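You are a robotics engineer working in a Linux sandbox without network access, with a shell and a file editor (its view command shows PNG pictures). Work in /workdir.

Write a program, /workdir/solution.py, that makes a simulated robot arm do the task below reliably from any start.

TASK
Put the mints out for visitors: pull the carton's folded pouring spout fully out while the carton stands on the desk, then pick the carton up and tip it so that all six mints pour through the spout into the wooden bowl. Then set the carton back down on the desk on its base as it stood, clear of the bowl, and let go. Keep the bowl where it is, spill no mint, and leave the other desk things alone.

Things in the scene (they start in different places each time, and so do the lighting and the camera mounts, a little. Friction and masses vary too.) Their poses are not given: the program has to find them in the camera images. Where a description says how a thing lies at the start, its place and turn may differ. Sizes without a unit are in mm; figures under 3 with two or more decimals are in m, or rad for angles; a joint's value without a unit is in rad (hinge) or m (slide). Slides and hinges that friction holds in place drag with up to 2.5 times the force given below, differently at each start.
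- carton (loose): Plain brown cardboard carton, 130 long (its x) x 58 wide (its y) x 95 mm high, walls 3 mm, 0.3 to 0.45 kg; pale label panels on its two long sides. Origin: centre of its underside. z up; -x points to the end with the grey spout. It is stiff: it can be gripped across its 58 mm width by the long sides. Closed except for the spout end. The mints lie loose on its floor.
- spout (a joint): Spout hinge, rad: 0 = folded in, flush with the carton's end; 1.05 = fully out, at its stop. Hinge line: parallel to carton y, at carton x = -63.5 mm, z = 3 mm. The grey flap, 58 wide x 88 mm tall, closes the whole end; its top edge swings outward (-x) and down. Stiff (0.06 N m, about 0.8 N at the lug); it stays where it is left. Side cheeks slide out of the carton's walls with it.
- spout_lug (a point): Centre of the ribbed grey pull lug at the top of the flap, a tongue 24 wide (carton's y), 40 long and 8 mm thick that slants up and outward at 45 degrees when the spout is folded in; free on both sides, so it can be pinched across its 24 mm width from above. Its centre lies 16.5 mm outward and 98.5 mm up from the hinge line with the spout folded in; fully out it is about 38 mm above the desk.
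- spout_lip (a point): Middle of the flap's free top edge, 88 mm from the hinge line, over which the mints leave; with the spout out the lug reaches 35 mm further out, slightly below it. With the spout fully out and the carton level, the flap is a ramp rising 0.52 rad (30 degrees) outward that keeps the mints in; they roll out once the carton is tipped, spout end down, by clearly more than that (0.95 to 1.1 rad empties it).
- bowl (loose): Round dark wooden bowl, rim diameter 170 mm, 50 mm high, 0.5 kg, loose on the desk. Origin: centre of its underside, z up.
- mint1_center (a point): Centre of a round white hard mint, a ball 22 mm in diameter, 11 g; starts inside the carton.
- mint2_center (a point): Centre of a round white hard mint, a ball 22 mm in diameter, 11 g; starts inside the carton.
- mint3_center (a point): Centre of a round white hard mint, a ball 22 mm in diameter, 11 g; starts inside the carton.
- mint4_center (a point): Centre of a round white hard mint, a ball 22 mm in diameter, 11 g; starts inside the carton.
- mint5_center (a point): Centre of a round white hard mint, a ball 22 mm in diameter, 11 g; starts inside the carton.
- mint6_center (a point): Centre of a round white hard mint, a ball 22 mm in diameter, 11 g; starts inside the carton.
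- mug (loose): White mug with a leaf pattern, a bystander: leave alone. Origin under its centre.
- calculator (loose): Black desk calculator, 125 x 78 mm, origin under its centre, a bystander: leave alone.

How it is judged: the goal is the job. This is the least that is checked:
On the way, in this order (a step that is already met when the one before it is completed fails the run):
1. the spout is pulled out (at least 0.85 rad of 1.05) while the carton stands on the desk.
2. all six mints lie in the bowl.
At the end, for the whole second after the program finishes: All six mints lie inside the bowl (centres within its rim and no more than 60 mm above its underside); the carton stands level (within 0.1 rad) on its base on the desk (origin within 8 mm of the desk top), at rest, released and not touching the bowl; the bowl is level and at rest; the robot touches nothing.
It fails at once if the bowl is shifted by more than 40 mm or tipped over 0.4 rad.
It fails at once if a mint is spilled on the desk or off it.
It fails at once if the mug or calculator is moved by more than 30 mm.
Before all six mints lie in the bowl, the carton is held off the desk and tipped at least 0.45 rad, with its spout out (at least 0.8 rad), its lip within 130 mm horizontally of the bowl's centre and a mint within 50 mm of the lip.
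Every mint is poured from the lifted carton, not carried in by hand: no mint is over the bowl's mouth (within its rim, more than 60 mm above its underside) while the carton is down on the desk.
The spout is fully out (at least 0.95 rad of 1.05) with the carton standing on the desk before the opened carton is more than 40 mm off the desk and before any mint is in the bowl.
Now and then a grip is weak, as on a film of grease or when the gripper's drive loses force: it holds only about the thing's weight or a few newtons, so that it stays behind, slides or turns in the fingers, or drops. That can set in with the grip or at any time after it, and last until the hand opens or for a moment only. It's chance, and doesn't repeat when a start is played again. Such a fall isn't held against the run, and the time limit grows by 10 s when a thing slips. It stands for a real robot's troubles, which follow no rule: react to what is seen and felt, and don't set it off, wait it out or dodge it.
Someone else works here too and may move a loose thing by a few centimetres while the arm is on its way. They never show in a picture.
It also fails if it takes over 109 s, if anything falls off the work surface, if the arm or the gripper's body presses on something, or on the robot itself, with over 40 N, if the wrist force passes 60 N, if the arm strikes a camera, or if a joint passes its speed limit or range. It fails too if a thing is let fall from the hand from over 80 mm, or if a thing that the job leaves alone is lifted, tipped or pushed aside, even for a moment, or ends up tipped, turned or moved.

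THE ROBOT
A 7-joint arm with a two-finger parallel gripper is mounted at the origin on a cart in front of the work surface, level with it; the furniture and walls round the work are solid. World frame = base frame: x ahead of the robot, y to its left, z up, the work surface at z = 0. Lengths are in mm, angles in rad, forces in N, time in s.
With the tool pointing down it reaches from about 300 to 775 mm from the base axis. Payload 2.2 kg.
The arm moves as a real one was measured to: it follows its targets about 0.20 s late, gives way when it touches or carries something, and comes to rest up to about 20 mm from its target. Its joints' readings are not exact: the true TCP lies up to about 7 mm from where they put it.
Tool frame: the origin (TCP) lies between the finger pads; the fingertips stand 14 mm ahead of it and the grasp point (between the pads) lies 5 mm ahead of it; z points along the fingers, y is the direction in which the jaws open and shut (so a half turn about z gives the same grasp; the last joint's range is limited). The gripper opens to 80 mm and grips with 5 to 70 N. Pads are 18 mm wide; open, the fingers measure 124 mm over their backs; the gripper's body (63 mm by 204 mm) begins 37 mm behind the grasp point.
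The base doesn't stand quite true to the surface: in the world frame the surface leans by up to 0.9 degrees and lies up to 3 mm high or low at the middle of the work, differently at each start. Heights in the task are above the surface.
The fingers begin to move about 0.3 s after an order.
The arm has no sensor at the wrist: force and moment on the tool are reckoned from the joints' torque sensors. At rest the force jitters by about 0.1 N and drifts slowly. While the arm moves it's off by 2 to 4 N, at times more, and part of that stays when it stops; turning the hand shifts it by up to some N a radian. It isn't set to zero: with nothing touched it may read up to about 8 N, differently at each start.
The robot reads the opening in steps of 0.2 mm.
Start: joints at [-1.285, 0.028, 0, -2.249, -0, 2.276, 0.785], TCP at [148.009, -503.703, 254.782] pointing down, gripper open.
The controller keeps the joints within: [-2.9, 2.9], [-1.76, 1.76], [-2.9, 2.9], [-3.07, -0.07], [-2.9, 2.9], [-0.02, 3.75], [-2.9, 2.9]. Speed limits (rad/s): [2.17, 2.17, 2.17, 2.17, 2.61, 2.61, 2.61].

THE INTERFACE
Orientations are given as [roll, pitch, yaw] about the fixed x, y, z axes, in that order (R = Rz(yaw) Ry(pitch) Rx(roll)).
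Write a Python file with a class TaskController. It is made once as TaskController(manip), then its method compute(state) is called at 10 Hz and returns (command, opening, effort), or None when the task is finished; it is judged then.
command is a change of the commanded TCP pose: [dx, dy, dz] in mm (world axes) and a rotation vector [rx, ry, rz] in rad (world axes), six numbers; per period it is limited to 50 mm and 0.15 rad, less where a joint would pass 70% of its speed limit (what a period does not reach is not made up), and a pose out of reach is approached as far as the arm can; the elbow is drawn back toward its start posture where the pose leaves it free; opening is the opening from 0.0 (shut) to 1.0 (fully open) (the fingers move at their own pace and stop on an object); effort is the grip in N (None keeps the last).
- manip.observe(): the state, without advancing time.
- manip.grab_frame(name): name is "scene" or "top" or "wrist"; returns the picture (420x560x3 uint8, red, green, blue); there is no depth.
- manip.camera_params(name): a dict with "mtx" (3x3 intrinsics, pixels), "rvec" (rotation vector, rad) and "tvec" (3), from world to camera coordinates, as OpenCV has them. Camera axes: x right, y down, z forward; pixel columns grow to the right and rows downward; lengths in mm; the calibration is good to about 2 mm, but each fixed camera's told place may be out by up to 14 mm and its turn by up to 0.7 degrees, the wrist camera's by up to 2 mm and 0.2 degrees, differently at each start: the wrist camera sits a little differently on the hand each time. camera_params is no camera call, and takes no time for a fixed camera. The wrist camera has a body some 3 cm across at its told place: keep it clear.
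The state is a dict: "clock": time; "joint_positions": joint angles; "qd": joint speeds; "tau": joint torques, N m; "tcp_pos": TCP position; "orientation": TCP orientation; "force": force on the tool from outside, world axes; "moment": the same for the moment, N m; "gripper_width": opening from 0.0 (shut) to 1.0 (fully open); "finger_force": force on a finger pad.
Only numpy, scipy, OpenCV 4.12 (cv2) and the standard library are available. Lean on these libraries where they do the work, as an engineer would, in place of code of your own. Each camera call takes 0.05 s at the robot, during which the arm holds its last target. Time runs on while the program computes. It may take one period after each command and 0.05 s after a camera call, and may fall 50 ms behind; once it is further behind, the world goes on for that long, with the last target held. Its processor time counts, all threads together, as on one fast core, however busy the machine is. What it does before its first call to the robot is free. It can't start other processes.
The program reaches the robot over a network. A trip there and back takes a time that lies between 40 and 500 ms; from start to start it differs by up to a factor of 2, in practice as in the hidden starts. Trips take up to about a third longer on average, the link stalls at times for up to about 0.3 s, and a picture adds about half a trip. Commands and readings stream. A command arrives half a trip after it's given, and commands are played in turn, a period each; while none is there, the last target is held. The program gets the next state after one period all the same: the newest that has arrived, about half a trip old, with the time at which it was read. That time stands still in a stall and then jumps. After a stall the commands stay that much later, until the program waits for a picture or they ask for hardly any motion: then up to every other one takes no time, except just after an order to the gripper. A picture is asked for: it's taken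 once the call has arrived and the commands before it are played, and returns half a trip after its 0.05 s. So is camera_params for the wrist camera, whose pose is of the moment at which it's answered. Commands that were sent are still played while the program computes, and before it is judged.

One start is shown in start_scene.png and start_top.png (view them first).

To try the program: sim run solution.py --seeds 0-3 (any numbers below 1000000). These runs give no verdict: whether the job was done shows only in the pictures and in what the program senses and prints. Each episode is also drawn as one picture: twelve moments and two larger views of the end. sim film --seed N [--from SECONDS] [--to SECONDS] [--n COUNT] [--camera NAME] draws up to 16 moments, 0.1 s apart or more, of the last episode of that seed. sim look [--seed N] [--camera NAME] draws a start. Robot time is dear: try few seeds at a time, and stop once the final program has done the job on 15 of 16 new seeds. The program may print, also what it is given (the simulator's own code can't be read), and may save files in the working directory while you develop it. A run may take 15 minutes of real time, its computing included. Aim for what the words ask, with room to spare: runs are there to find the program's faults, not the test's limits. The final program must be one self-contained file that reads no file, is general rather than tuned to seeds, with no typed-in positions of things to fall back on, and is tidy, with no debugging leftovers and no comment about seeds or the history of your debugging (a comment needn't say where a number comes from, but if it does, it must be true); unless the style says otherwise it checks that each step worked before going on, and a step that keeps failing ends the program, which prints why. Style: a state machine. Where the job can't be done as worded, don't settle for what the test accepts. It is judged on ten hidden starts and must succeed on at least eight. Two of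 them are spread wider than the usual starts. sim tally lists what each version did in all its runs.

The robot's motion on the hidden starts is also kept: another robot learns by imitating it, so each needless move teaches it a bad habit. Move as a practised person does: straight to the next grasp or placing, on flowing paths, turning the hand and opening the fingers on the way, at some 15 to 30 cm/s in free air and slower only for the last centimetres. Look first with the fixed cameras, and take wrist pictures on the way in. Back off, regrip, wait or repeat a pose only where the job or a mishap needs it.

View /workdir/start_scene.png

View /workdir/start_top.png

```bash
cd /workdir; ls -la; sim --help; sim run --help; sim look --help; sim film --help; nproc; python3 -V
```

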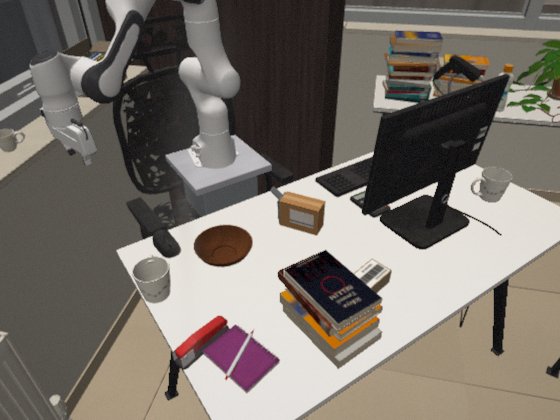

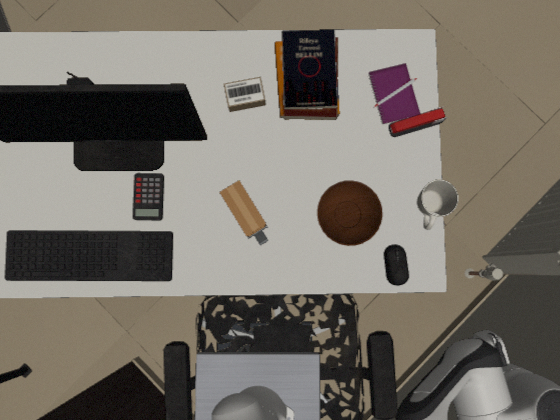

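```text
total 752
drwxr-xr-x  3 agent agent   4096 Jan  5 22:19 .
drwxr-xr-x 23 root  root    4096 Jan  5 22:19 ..
drwxr-xr-x  2 agent agent   4096 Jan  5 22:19 pics
-rw-r--r--  1 agent agent 386813 Jan  1  1970 start_scene.png
-rw-r--r--  1 agent agent 368027 Jan  1  1970 start_top.png
usage: sim [-h] {run,look,film,tally} ...

positional arguments:
  {run,look,film,tally}

options:
  -h, --help            show this help message and exit
usage: sim run [-h] [--seeds SEEDS] [--film] program

positional arguments:
  program

options:
  -h, --help     show this help message and exit
  --seeds SEEDS
  --film
usage: sim look [-h] [--seed SEED] [--camera CAMERA]

options:
  -h, --help       show this help message and exit
  --seed SEED
  --camera CAMERA
usage: sim film [-h] [--seed SEED] [--from START] [--to STOP] [--n N]
                [--camera CAMERA]

options:
  -h, --help       show this help message and exit
  --seed SEED
  --from START
  --to STOP
  --n N
  --camera CAMERA
4
Python 3.13.15
```

```bash
cd /workdir; for s in 0 1 2 3 4 5 6 7 8 9 10 11; do sim look --seed $s --camera top; done; sim look --seed 0; sim look --seed 0 --camera wrist; ls pics; sim tally
```

```text
picture: /workdir/pics/look_1.png
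picture: /workdir/pics/look_2.png
picture: /workdir/pics/look_3.png
picture: /workdir/pics/look_4.png
picture: /workdir/pics/look_5.png
picture: /workdir/pics/look_6.png
picture: /workdir/pics/look_7.png
picture: /workdir/pics/look_8.png
picture: /workdir/pics/look_9.png
picture: /workdir/pics/look_10.png
picture: /workdir/pics/look_11.png
picture: /workdir/pics/look_12.png
picture: /workdir/pics/look_13.png
picture: /workdir/pics/look_14.png
look_1.png
look_10.png
look_11.png
look_12.png
look_13.png
look_14.png
look_2.png
look_3.png
look_4.png
look_5.png
look_6.png
look_7.png
look_8.png
look_9.png
no runs yet
```

```bash
cd /workdir; cat > mont.py <<'E'
import cv2,sys,numpy as np
def mont(ims,cols,out):
    h,w=ims[0].shape[:2]
    ims=[cv2.resize(i,(w,h)) for i in ims]
    while len(ims)%cols: ims.append(np.zeros_like(ims[0]))
    cv2.imwrite(out,np.vstack([np.hstack(ims[i:i+cols]) for i in range(0,len(ims),cols)]))
if __name__=='__main__':
    mont([cv2.imread(f) for f in sys.argv[3:]],int(sys.argv[2]),sys.argv[1])
E
python3 mont.py m.png 3 pics/look_{1..12}.png; python3 mont.py m2.png 2 pics/look_{13,14}.png; file pics/look_1.png
```

View /workdir/m.png

View /workdir/m2.png

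```text
bash: file: command not found
```

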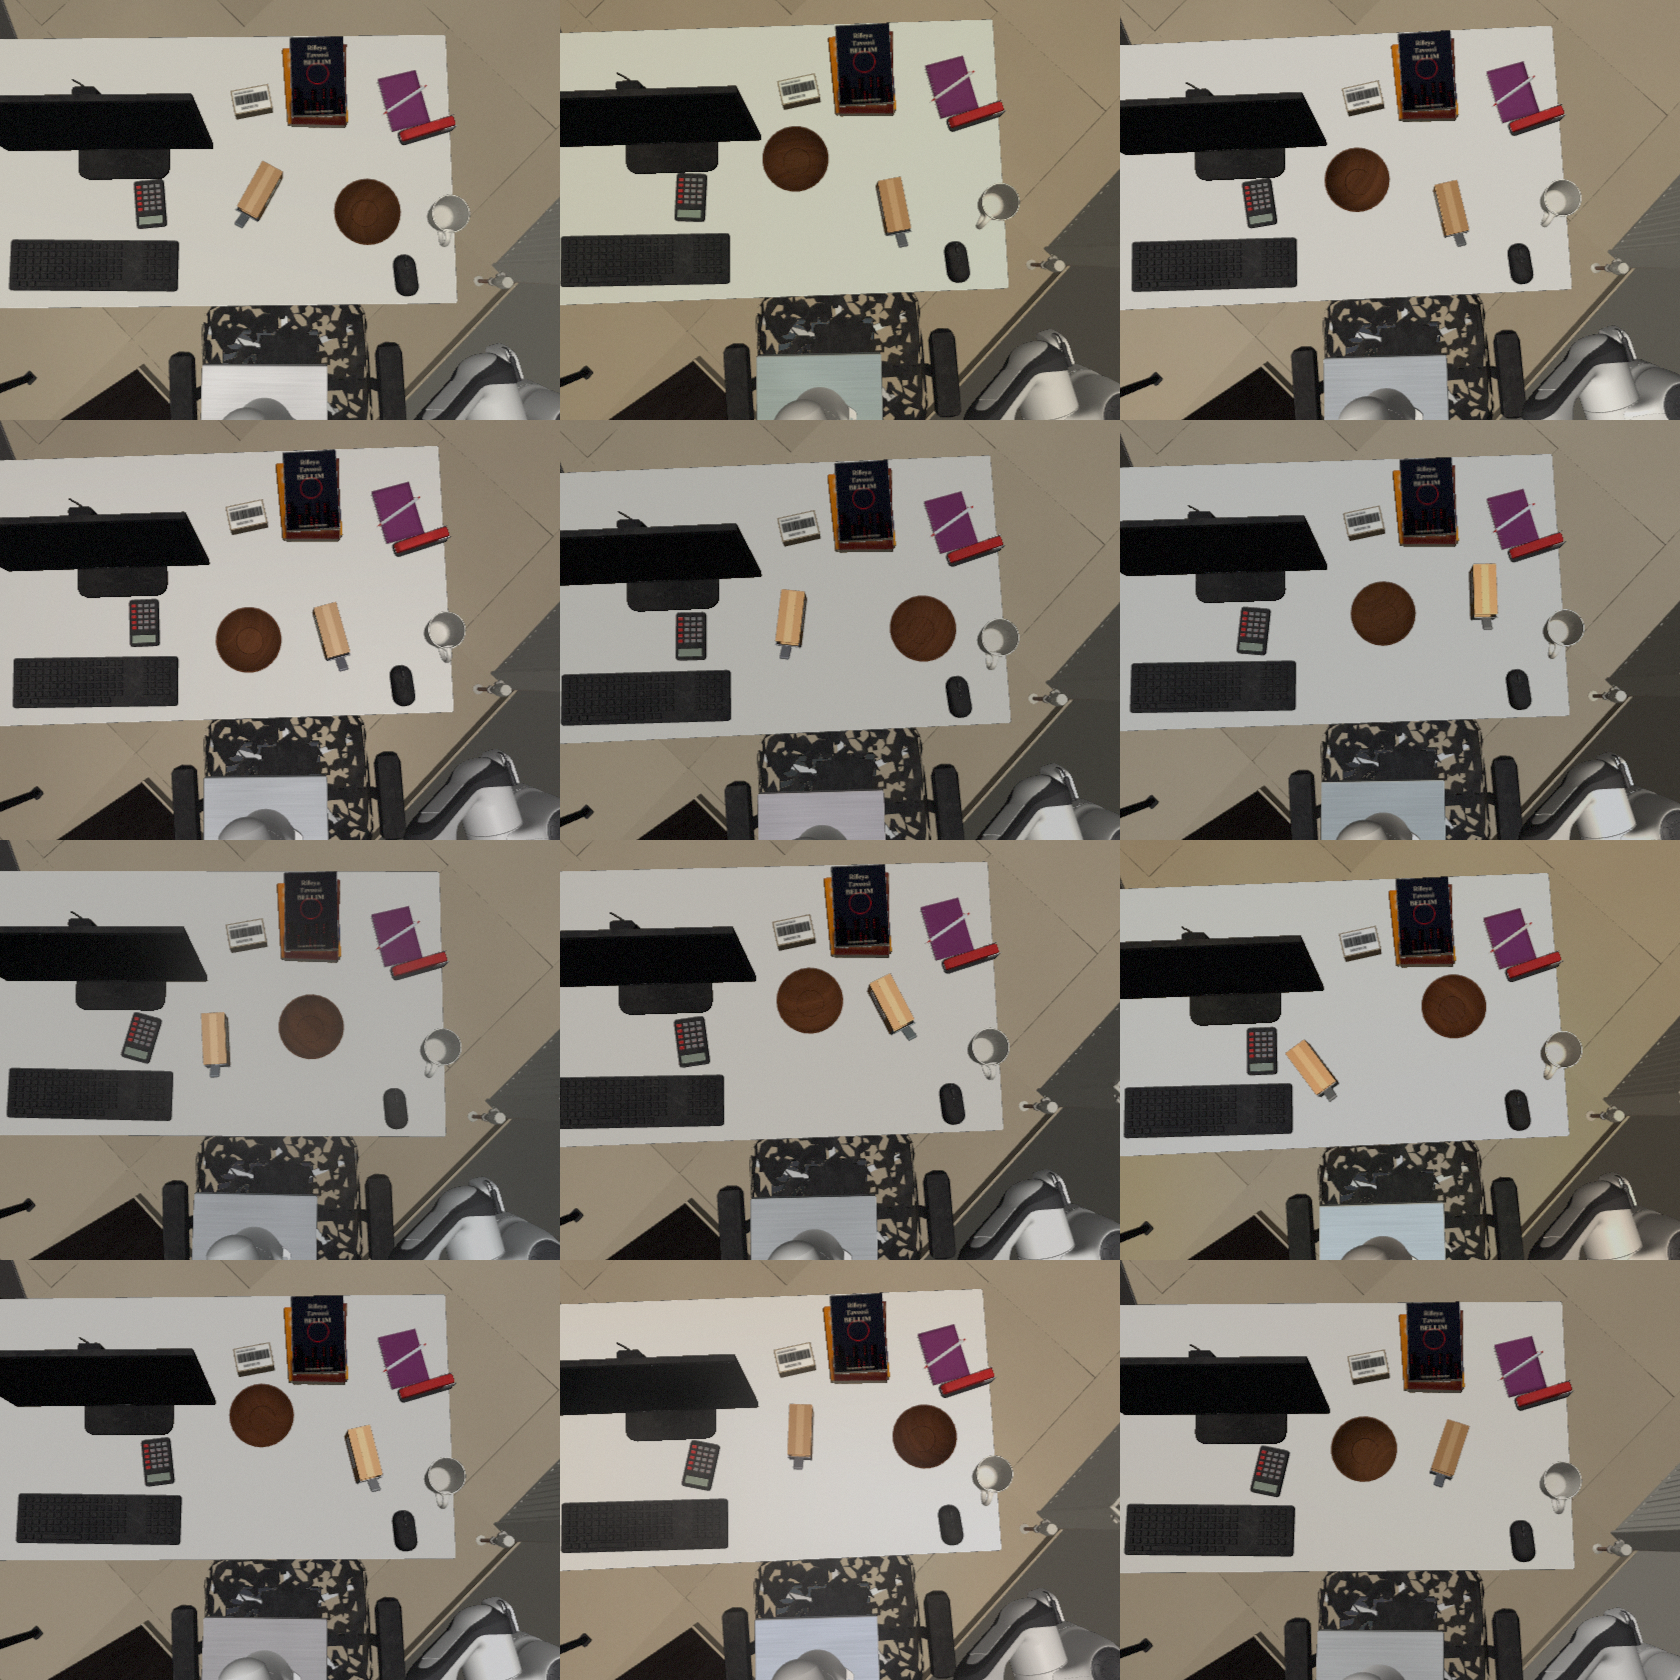

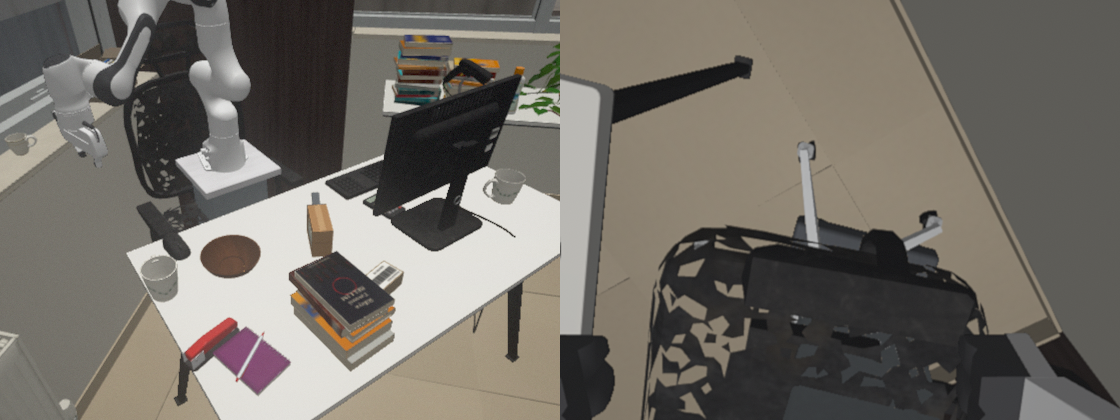

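```bash
cd /workdir; mkdir -p d; cat > probe.py <<'E'
import numpy as np, pickle, time, os
class TaskController:
    def __init__(s,m): s.m=m
    def compute(s,st):
        d={'st':st}
        for c in ('top','scene','wrist'):
            t=s.m.observe()['clock']
            d[c]=(s.m.grab_frame(c),s.m.camera_params(c))
            print(c,s.m.observe()['clock']-t)
        print(st)
        n='/workdir/d/p_%d.pkl'%time.time_ns()
        print(n)
        pickle.dump(d,open(n,'wb'))
        return None
E
sim run probe.py --seeds 0-7; ls d
```

```text
seed 0: ran (3.05 s)
  peaks (forces smoothed over 0.04 s; joint_speed as a share of its limit): {'wrist_N': 0.08, 'joint_speed': 0.0}
  printed:
    top 0.3333
    scene 0.5
    wrist 0.775
    {'clock': 0.0, 'joint_positions': array([-1.28510262e+00,  2.81005466e-02,  1.05528045e-04, -2.25558105e+00,
           -1.15801164e-07,  2.27587855e+00,  7.85405181e-01]), 'qd': array([-0.00250932, -0.00128623, -0.00201297, -0.00037251,  0.00104232,
            0.00395926,  0.00032066]), 'tau': array([ -1.097391  , -30.87911542,  -1.067211  ,  23.23396395,
             0.30520674,   3.02163821,   0.08689414]), 'tcp_pos': array([ 147.21636332, -501.00163205,  251.54294233]), 'orientation': array([-3.14158984,  0.00780304, -1.28500521]), 'force': array([ 1.56094522,  1.28873494, -2.04945931]), 'moment': array([ 0.20926447, -0.16534826,  0.05445627]), 'finger_force': 0.0, 'gripper_width': 0.999167701863354}
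    /workdir/d/p_1799187776236445910.pkl
seed 1: ran (2.97 s)
  peaks (forces smoothed over 0.04 s; joint_speed as a share of its limit): {'wrist_N': 0.04, 'joint_speed': 0.0}
  printed:
    top 0.3333
    scene 0.46670000000000006
    wrist 0.7333000000000001
    {'clock': 0.0, 'joint_positions': array([-1.28509908e+00,  2.80943232e-02,  1.00664621e-04, -2.25559374e+00,
            9.15613224e-07,  2.27588702e+00,  7.85398739e-01]), 'qd': array([-0.00218214,  0.00010349,  0.00288159,  0.0019905 ,  0.00147616,
            0.00175635,  0.00106008]), 'tau': array([ 8.78441256e-01, -3.00895638e+01,  9.01984619e-01,  2.14540080e+01,
            4.93861159e-01,  2.37699556e+00,  7.33882677e-03]), 'tcp_pos': array([ 147.21500931, -500.99915341,  251.54145641]), 'orientation': array([-3.14158915,  0.00780104, -1.28500076]), 'force': array([-0.28090351, -2.44879469, -0.56140318]), 'moment': array([-0.01697813, -0.00286618, -0.01610964]), 'finger_force': 0.0, 'gripper_width': 0.999167701863354}
    /workdir/d/p_1799187776056450714.pkl
seed 2: ran (2.84 s)
  peaks (forces smoothed over 0.04 s; joint_speed as a share of its limit): {'wrist_N': 0.05, 'joint_speed': 0.0}
  printed:
    top 0.3
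    scene 0.425
    wrist 0.6833000000000001
    {'clock': 0.0, 'joint_positions': array([-1.28509471e+00,  2.81057239e-02,  1.02933872e-04, -2.25557976e+00,
           -2.79327750e-06,  2.27589027e+00,  7.85400857e-01]), 'qd': array([ 0.00156529,  0.00076648,  0.00150838, -0.00239157,  0.0011363 ,
            0.00034388,  0.0004037 ]), 'tau': array([-1.02180439e-01, -3.07037257e+01, -7.30402088e-02,  2.28765769e+01,
            3.52724219e-01,  2.77386913e+00,  1.62021132e-02]), 'tcp_pos': array([ 147.21946844, -501.00333044,  251.54180767]), 'orientation': array([-3.1415919 ,  0.00779521, -1.28499384]), 'force': array([-0.13200838,  0.07008312, -2.08352015]), 'moment': array([ 0.02686676, -0.15779459, -0.01014556]), 'finger_force': 0.0, 'gripper_width': 0.999167701863354}
    /workdir/d/p_1799187776148540348.pkl
seed 3: ran (3.14 s)
  peaks (forces smoothed over 0.04 s; joint_speed as a share of its limit): {'wrist_N': 0.08, 'joint_speed': 0.0}
  printed:
    top 0.3583
    scene 0.5084
    wrist 0.8166
    {'clock': 0.0, 'joint_positions': array([-1.28509790e+00,  2.80831599e-02,  1.04379341e-04, -2.25559860e+00,
            5.47073312e-06,  2.27588456e+00,  7.85401872e-01]), 'qd': array([ 0.00029286,  0.00132063, -0.00037637, -0.0017075 , -0.00025303,
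           -0.00167891,  0.00027843]), 'tau': array([ -1.09736776, -28.9212825 ,  -1.05952023,  21.25773268,
             0.42970444,   2.46367965,   0.06942921]), 'tcp_pos': array([ 147.2174751 , -500.99684813,  251.54498009]), 'orientation': array([-3.14158562,  0.0077972 , -1.28500195]), 'force': array([0.97926835, 0.80453598, 1.67057925]), 'moment': array([-0.01692299, -0.07220558,  0.03520652]), 'finger_force': 0.0, 'gripper_width': 0.999167701863354}
    /workdir/d/p_1799187776219748058.pkl
seed 4: ran (2.69 s)
  peaks (forces smoothed over 0.04 s; joint_speed as a share of its limit): {'wrist_N': 0.07, 'joint_speed': 0.0}
  printed:
    top 0.2667
    scene 0.39999999999999997
    wrist 0.6083
    {'clock': 0.0, 'joint_positions': array([-1.28509871e+00,  2.80878546e-02,  1.01979505e-04, -2.25559382e+00,
            1.61871551e-06,  2.27588485e+00,  7.85394485e-01]), 'qd': array([-0.00077229, -0.00078446, -0.00122852,  0.00115096,  0.00119446,
           -0.00026799, -0.00024022]), 'tau': array([  1.92889895, -30.11940542,   1.96061188,  22.08280191,
             1.0592361 ,   2.60444508,   0.19545274]), 'tcp_pos': array([ 147.21593836, -500.998929  ,  251.54461015]), 'orientation': array([-3.14158855,  0.00779683, -1.28499527]), 'force': array([-3.35404886, -1.01598099, -0.59180455]), 'moment': array([-0.16663051,  0.47485612,  0.19018857]), 'finger_force': 0.0, 'gripper_width': 0.999167701863354}
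    /workdir/d/p_1799187781199773599.pkl
seed 5: ran (2.52 s)
  peaks (forces smoothed over 0.04 s; joint_speed as a share of its limit): {'wrist_N': 0.08, 'joint_speed': 0.0}
  printed:
    top 0.2417
    scene 0.3416
    wrist 0.5334
    {'clock': 0.0, 'joint_positions': array([-1.28509795e+00,  2.81097278e-02,  1.01054907e-04, -2.25557941e+00,
            2.26690556e-06,  2.27588348e+00,  7.85393494e-01]), 'qd': array([-0.00121437, -0.00242001,  0.00094235, -0.00028775,  0.00115259,
           -0.00293861, -0.00149249]), 'tau': array([  0.38909754, -29.46374837,   0.43107934,  21.50096268,
             0.66928445,   2.14446113,  -0.0727597 ]), 'tcp_pos': array([ 147.21693691, -501.00241636,  251.53927776]), 'orientation': array([-3.14158807,  0.00780566, -1.28499487]), 'force': array([-0.41702176, -1.25677571, -0.50315711]), 'moment': array([-0.46290125,  0.19515975, -0.09430843]), 'finger_force': 0.0, 'gripper_width': 0.999167701863354}
    /workdir/d/p_1799187781138766698.pkl
seed 6: ran (2.93 s)
  peaks (forces smoothed over 0.04 s; joint_speed as a share of its limit): {'wrist_N': 0.04, 'joint_speed': 0.0}
  printed:
    top 0.3167
    scene 0.45830000000000004
    wrist 0.725
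    {'clock': 0.0, 'joint_positions': array([-1.28510305e+00,  2.80960815e-02,  1.00880358e-04, -2.25558745e+00,
           -3.98845597e-06,  2.27588958e+00,  7.85399445e-01]), 'qd': array([ 1.55579842e-04, -1.56777329e-03, -7.55550693e-04,  7.37691903e-04,
            8.38423906e-04, -5.58043312e-04, -3.82059550e-05]), 'tau': array([  0.30247234, -29.95107615,   0.32072578,  22.85115666,
             0.14627636,   3.14992222,  -0.34646774]), 'tcp_pos': array([ 147.21346922, -501.00259505,  251.54346664]), 'orientation': array([ 3.14159245,  0.00779395, -1.28500204]), 'force': array([0.03392634, 2.25814574, 0.10988244]), 'moment': array([ 0.34535442,  0.01469242, -0.36835283]), 'finger_force': 0.0, 'gripper_width': 0.999167701863354}
    /workdir/d/p_1799187781859321859.pkl
seed 7: ran (2.71 s)
  peaks (forces smoothed over 0.04 s; joint_speed as a share of its limit): {'wrist_N': 0.09, 'joint_speed': 0.0}
  printed:
    top 0.275
    scene 0.39169999999999994
    wrist 0.6250000000000001
    {'clock': 0.0, 'joint_positions': array([-1.28510182e+00,  2.81062597e-02,  1.00215433e-04, -2.25558628e+00,
            1.58945294e-06,  2.27588239e+00,  7.85399141e-01]), 'qd': array([ 0.00016013,  0.00020336,  0.0018927 , -0.00167271,  0.00104785,
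            0.0006934 , -0.00110747]), 'tau': array([ -0.30436823, -29.49557093,  -0.27787921,  21.34153019,
             0.42242169,   2.2500926 ,  -0.03640558]), 'tcp_pos': array([ 147.21376334, -501.00058208,  251.53803754]), 'orientation': array([-3.14158865,  0.00781015, -1.28500479]), 'force': array([ 0.58168749, -1.48410133, -0.0392292 ]), 'moment': array([-0.17550572, -0.06079843, -0.05255707]), 'finger_force': 0.0, 'gripper_width': 0.999167701863354}
    /workdir/d/p_1799187781581079208.pkl
8 run
p_1799187776056450714.pkl
p_1799187776148540348.pkl
p_1799187776219748058.pkl
p_1799187776236445910.pkl
p_1799187781138766698.pkl
p_1799187781199773599.pkl
p_1799187781581079208.pkl
p_1799187781859321859.pkl
```

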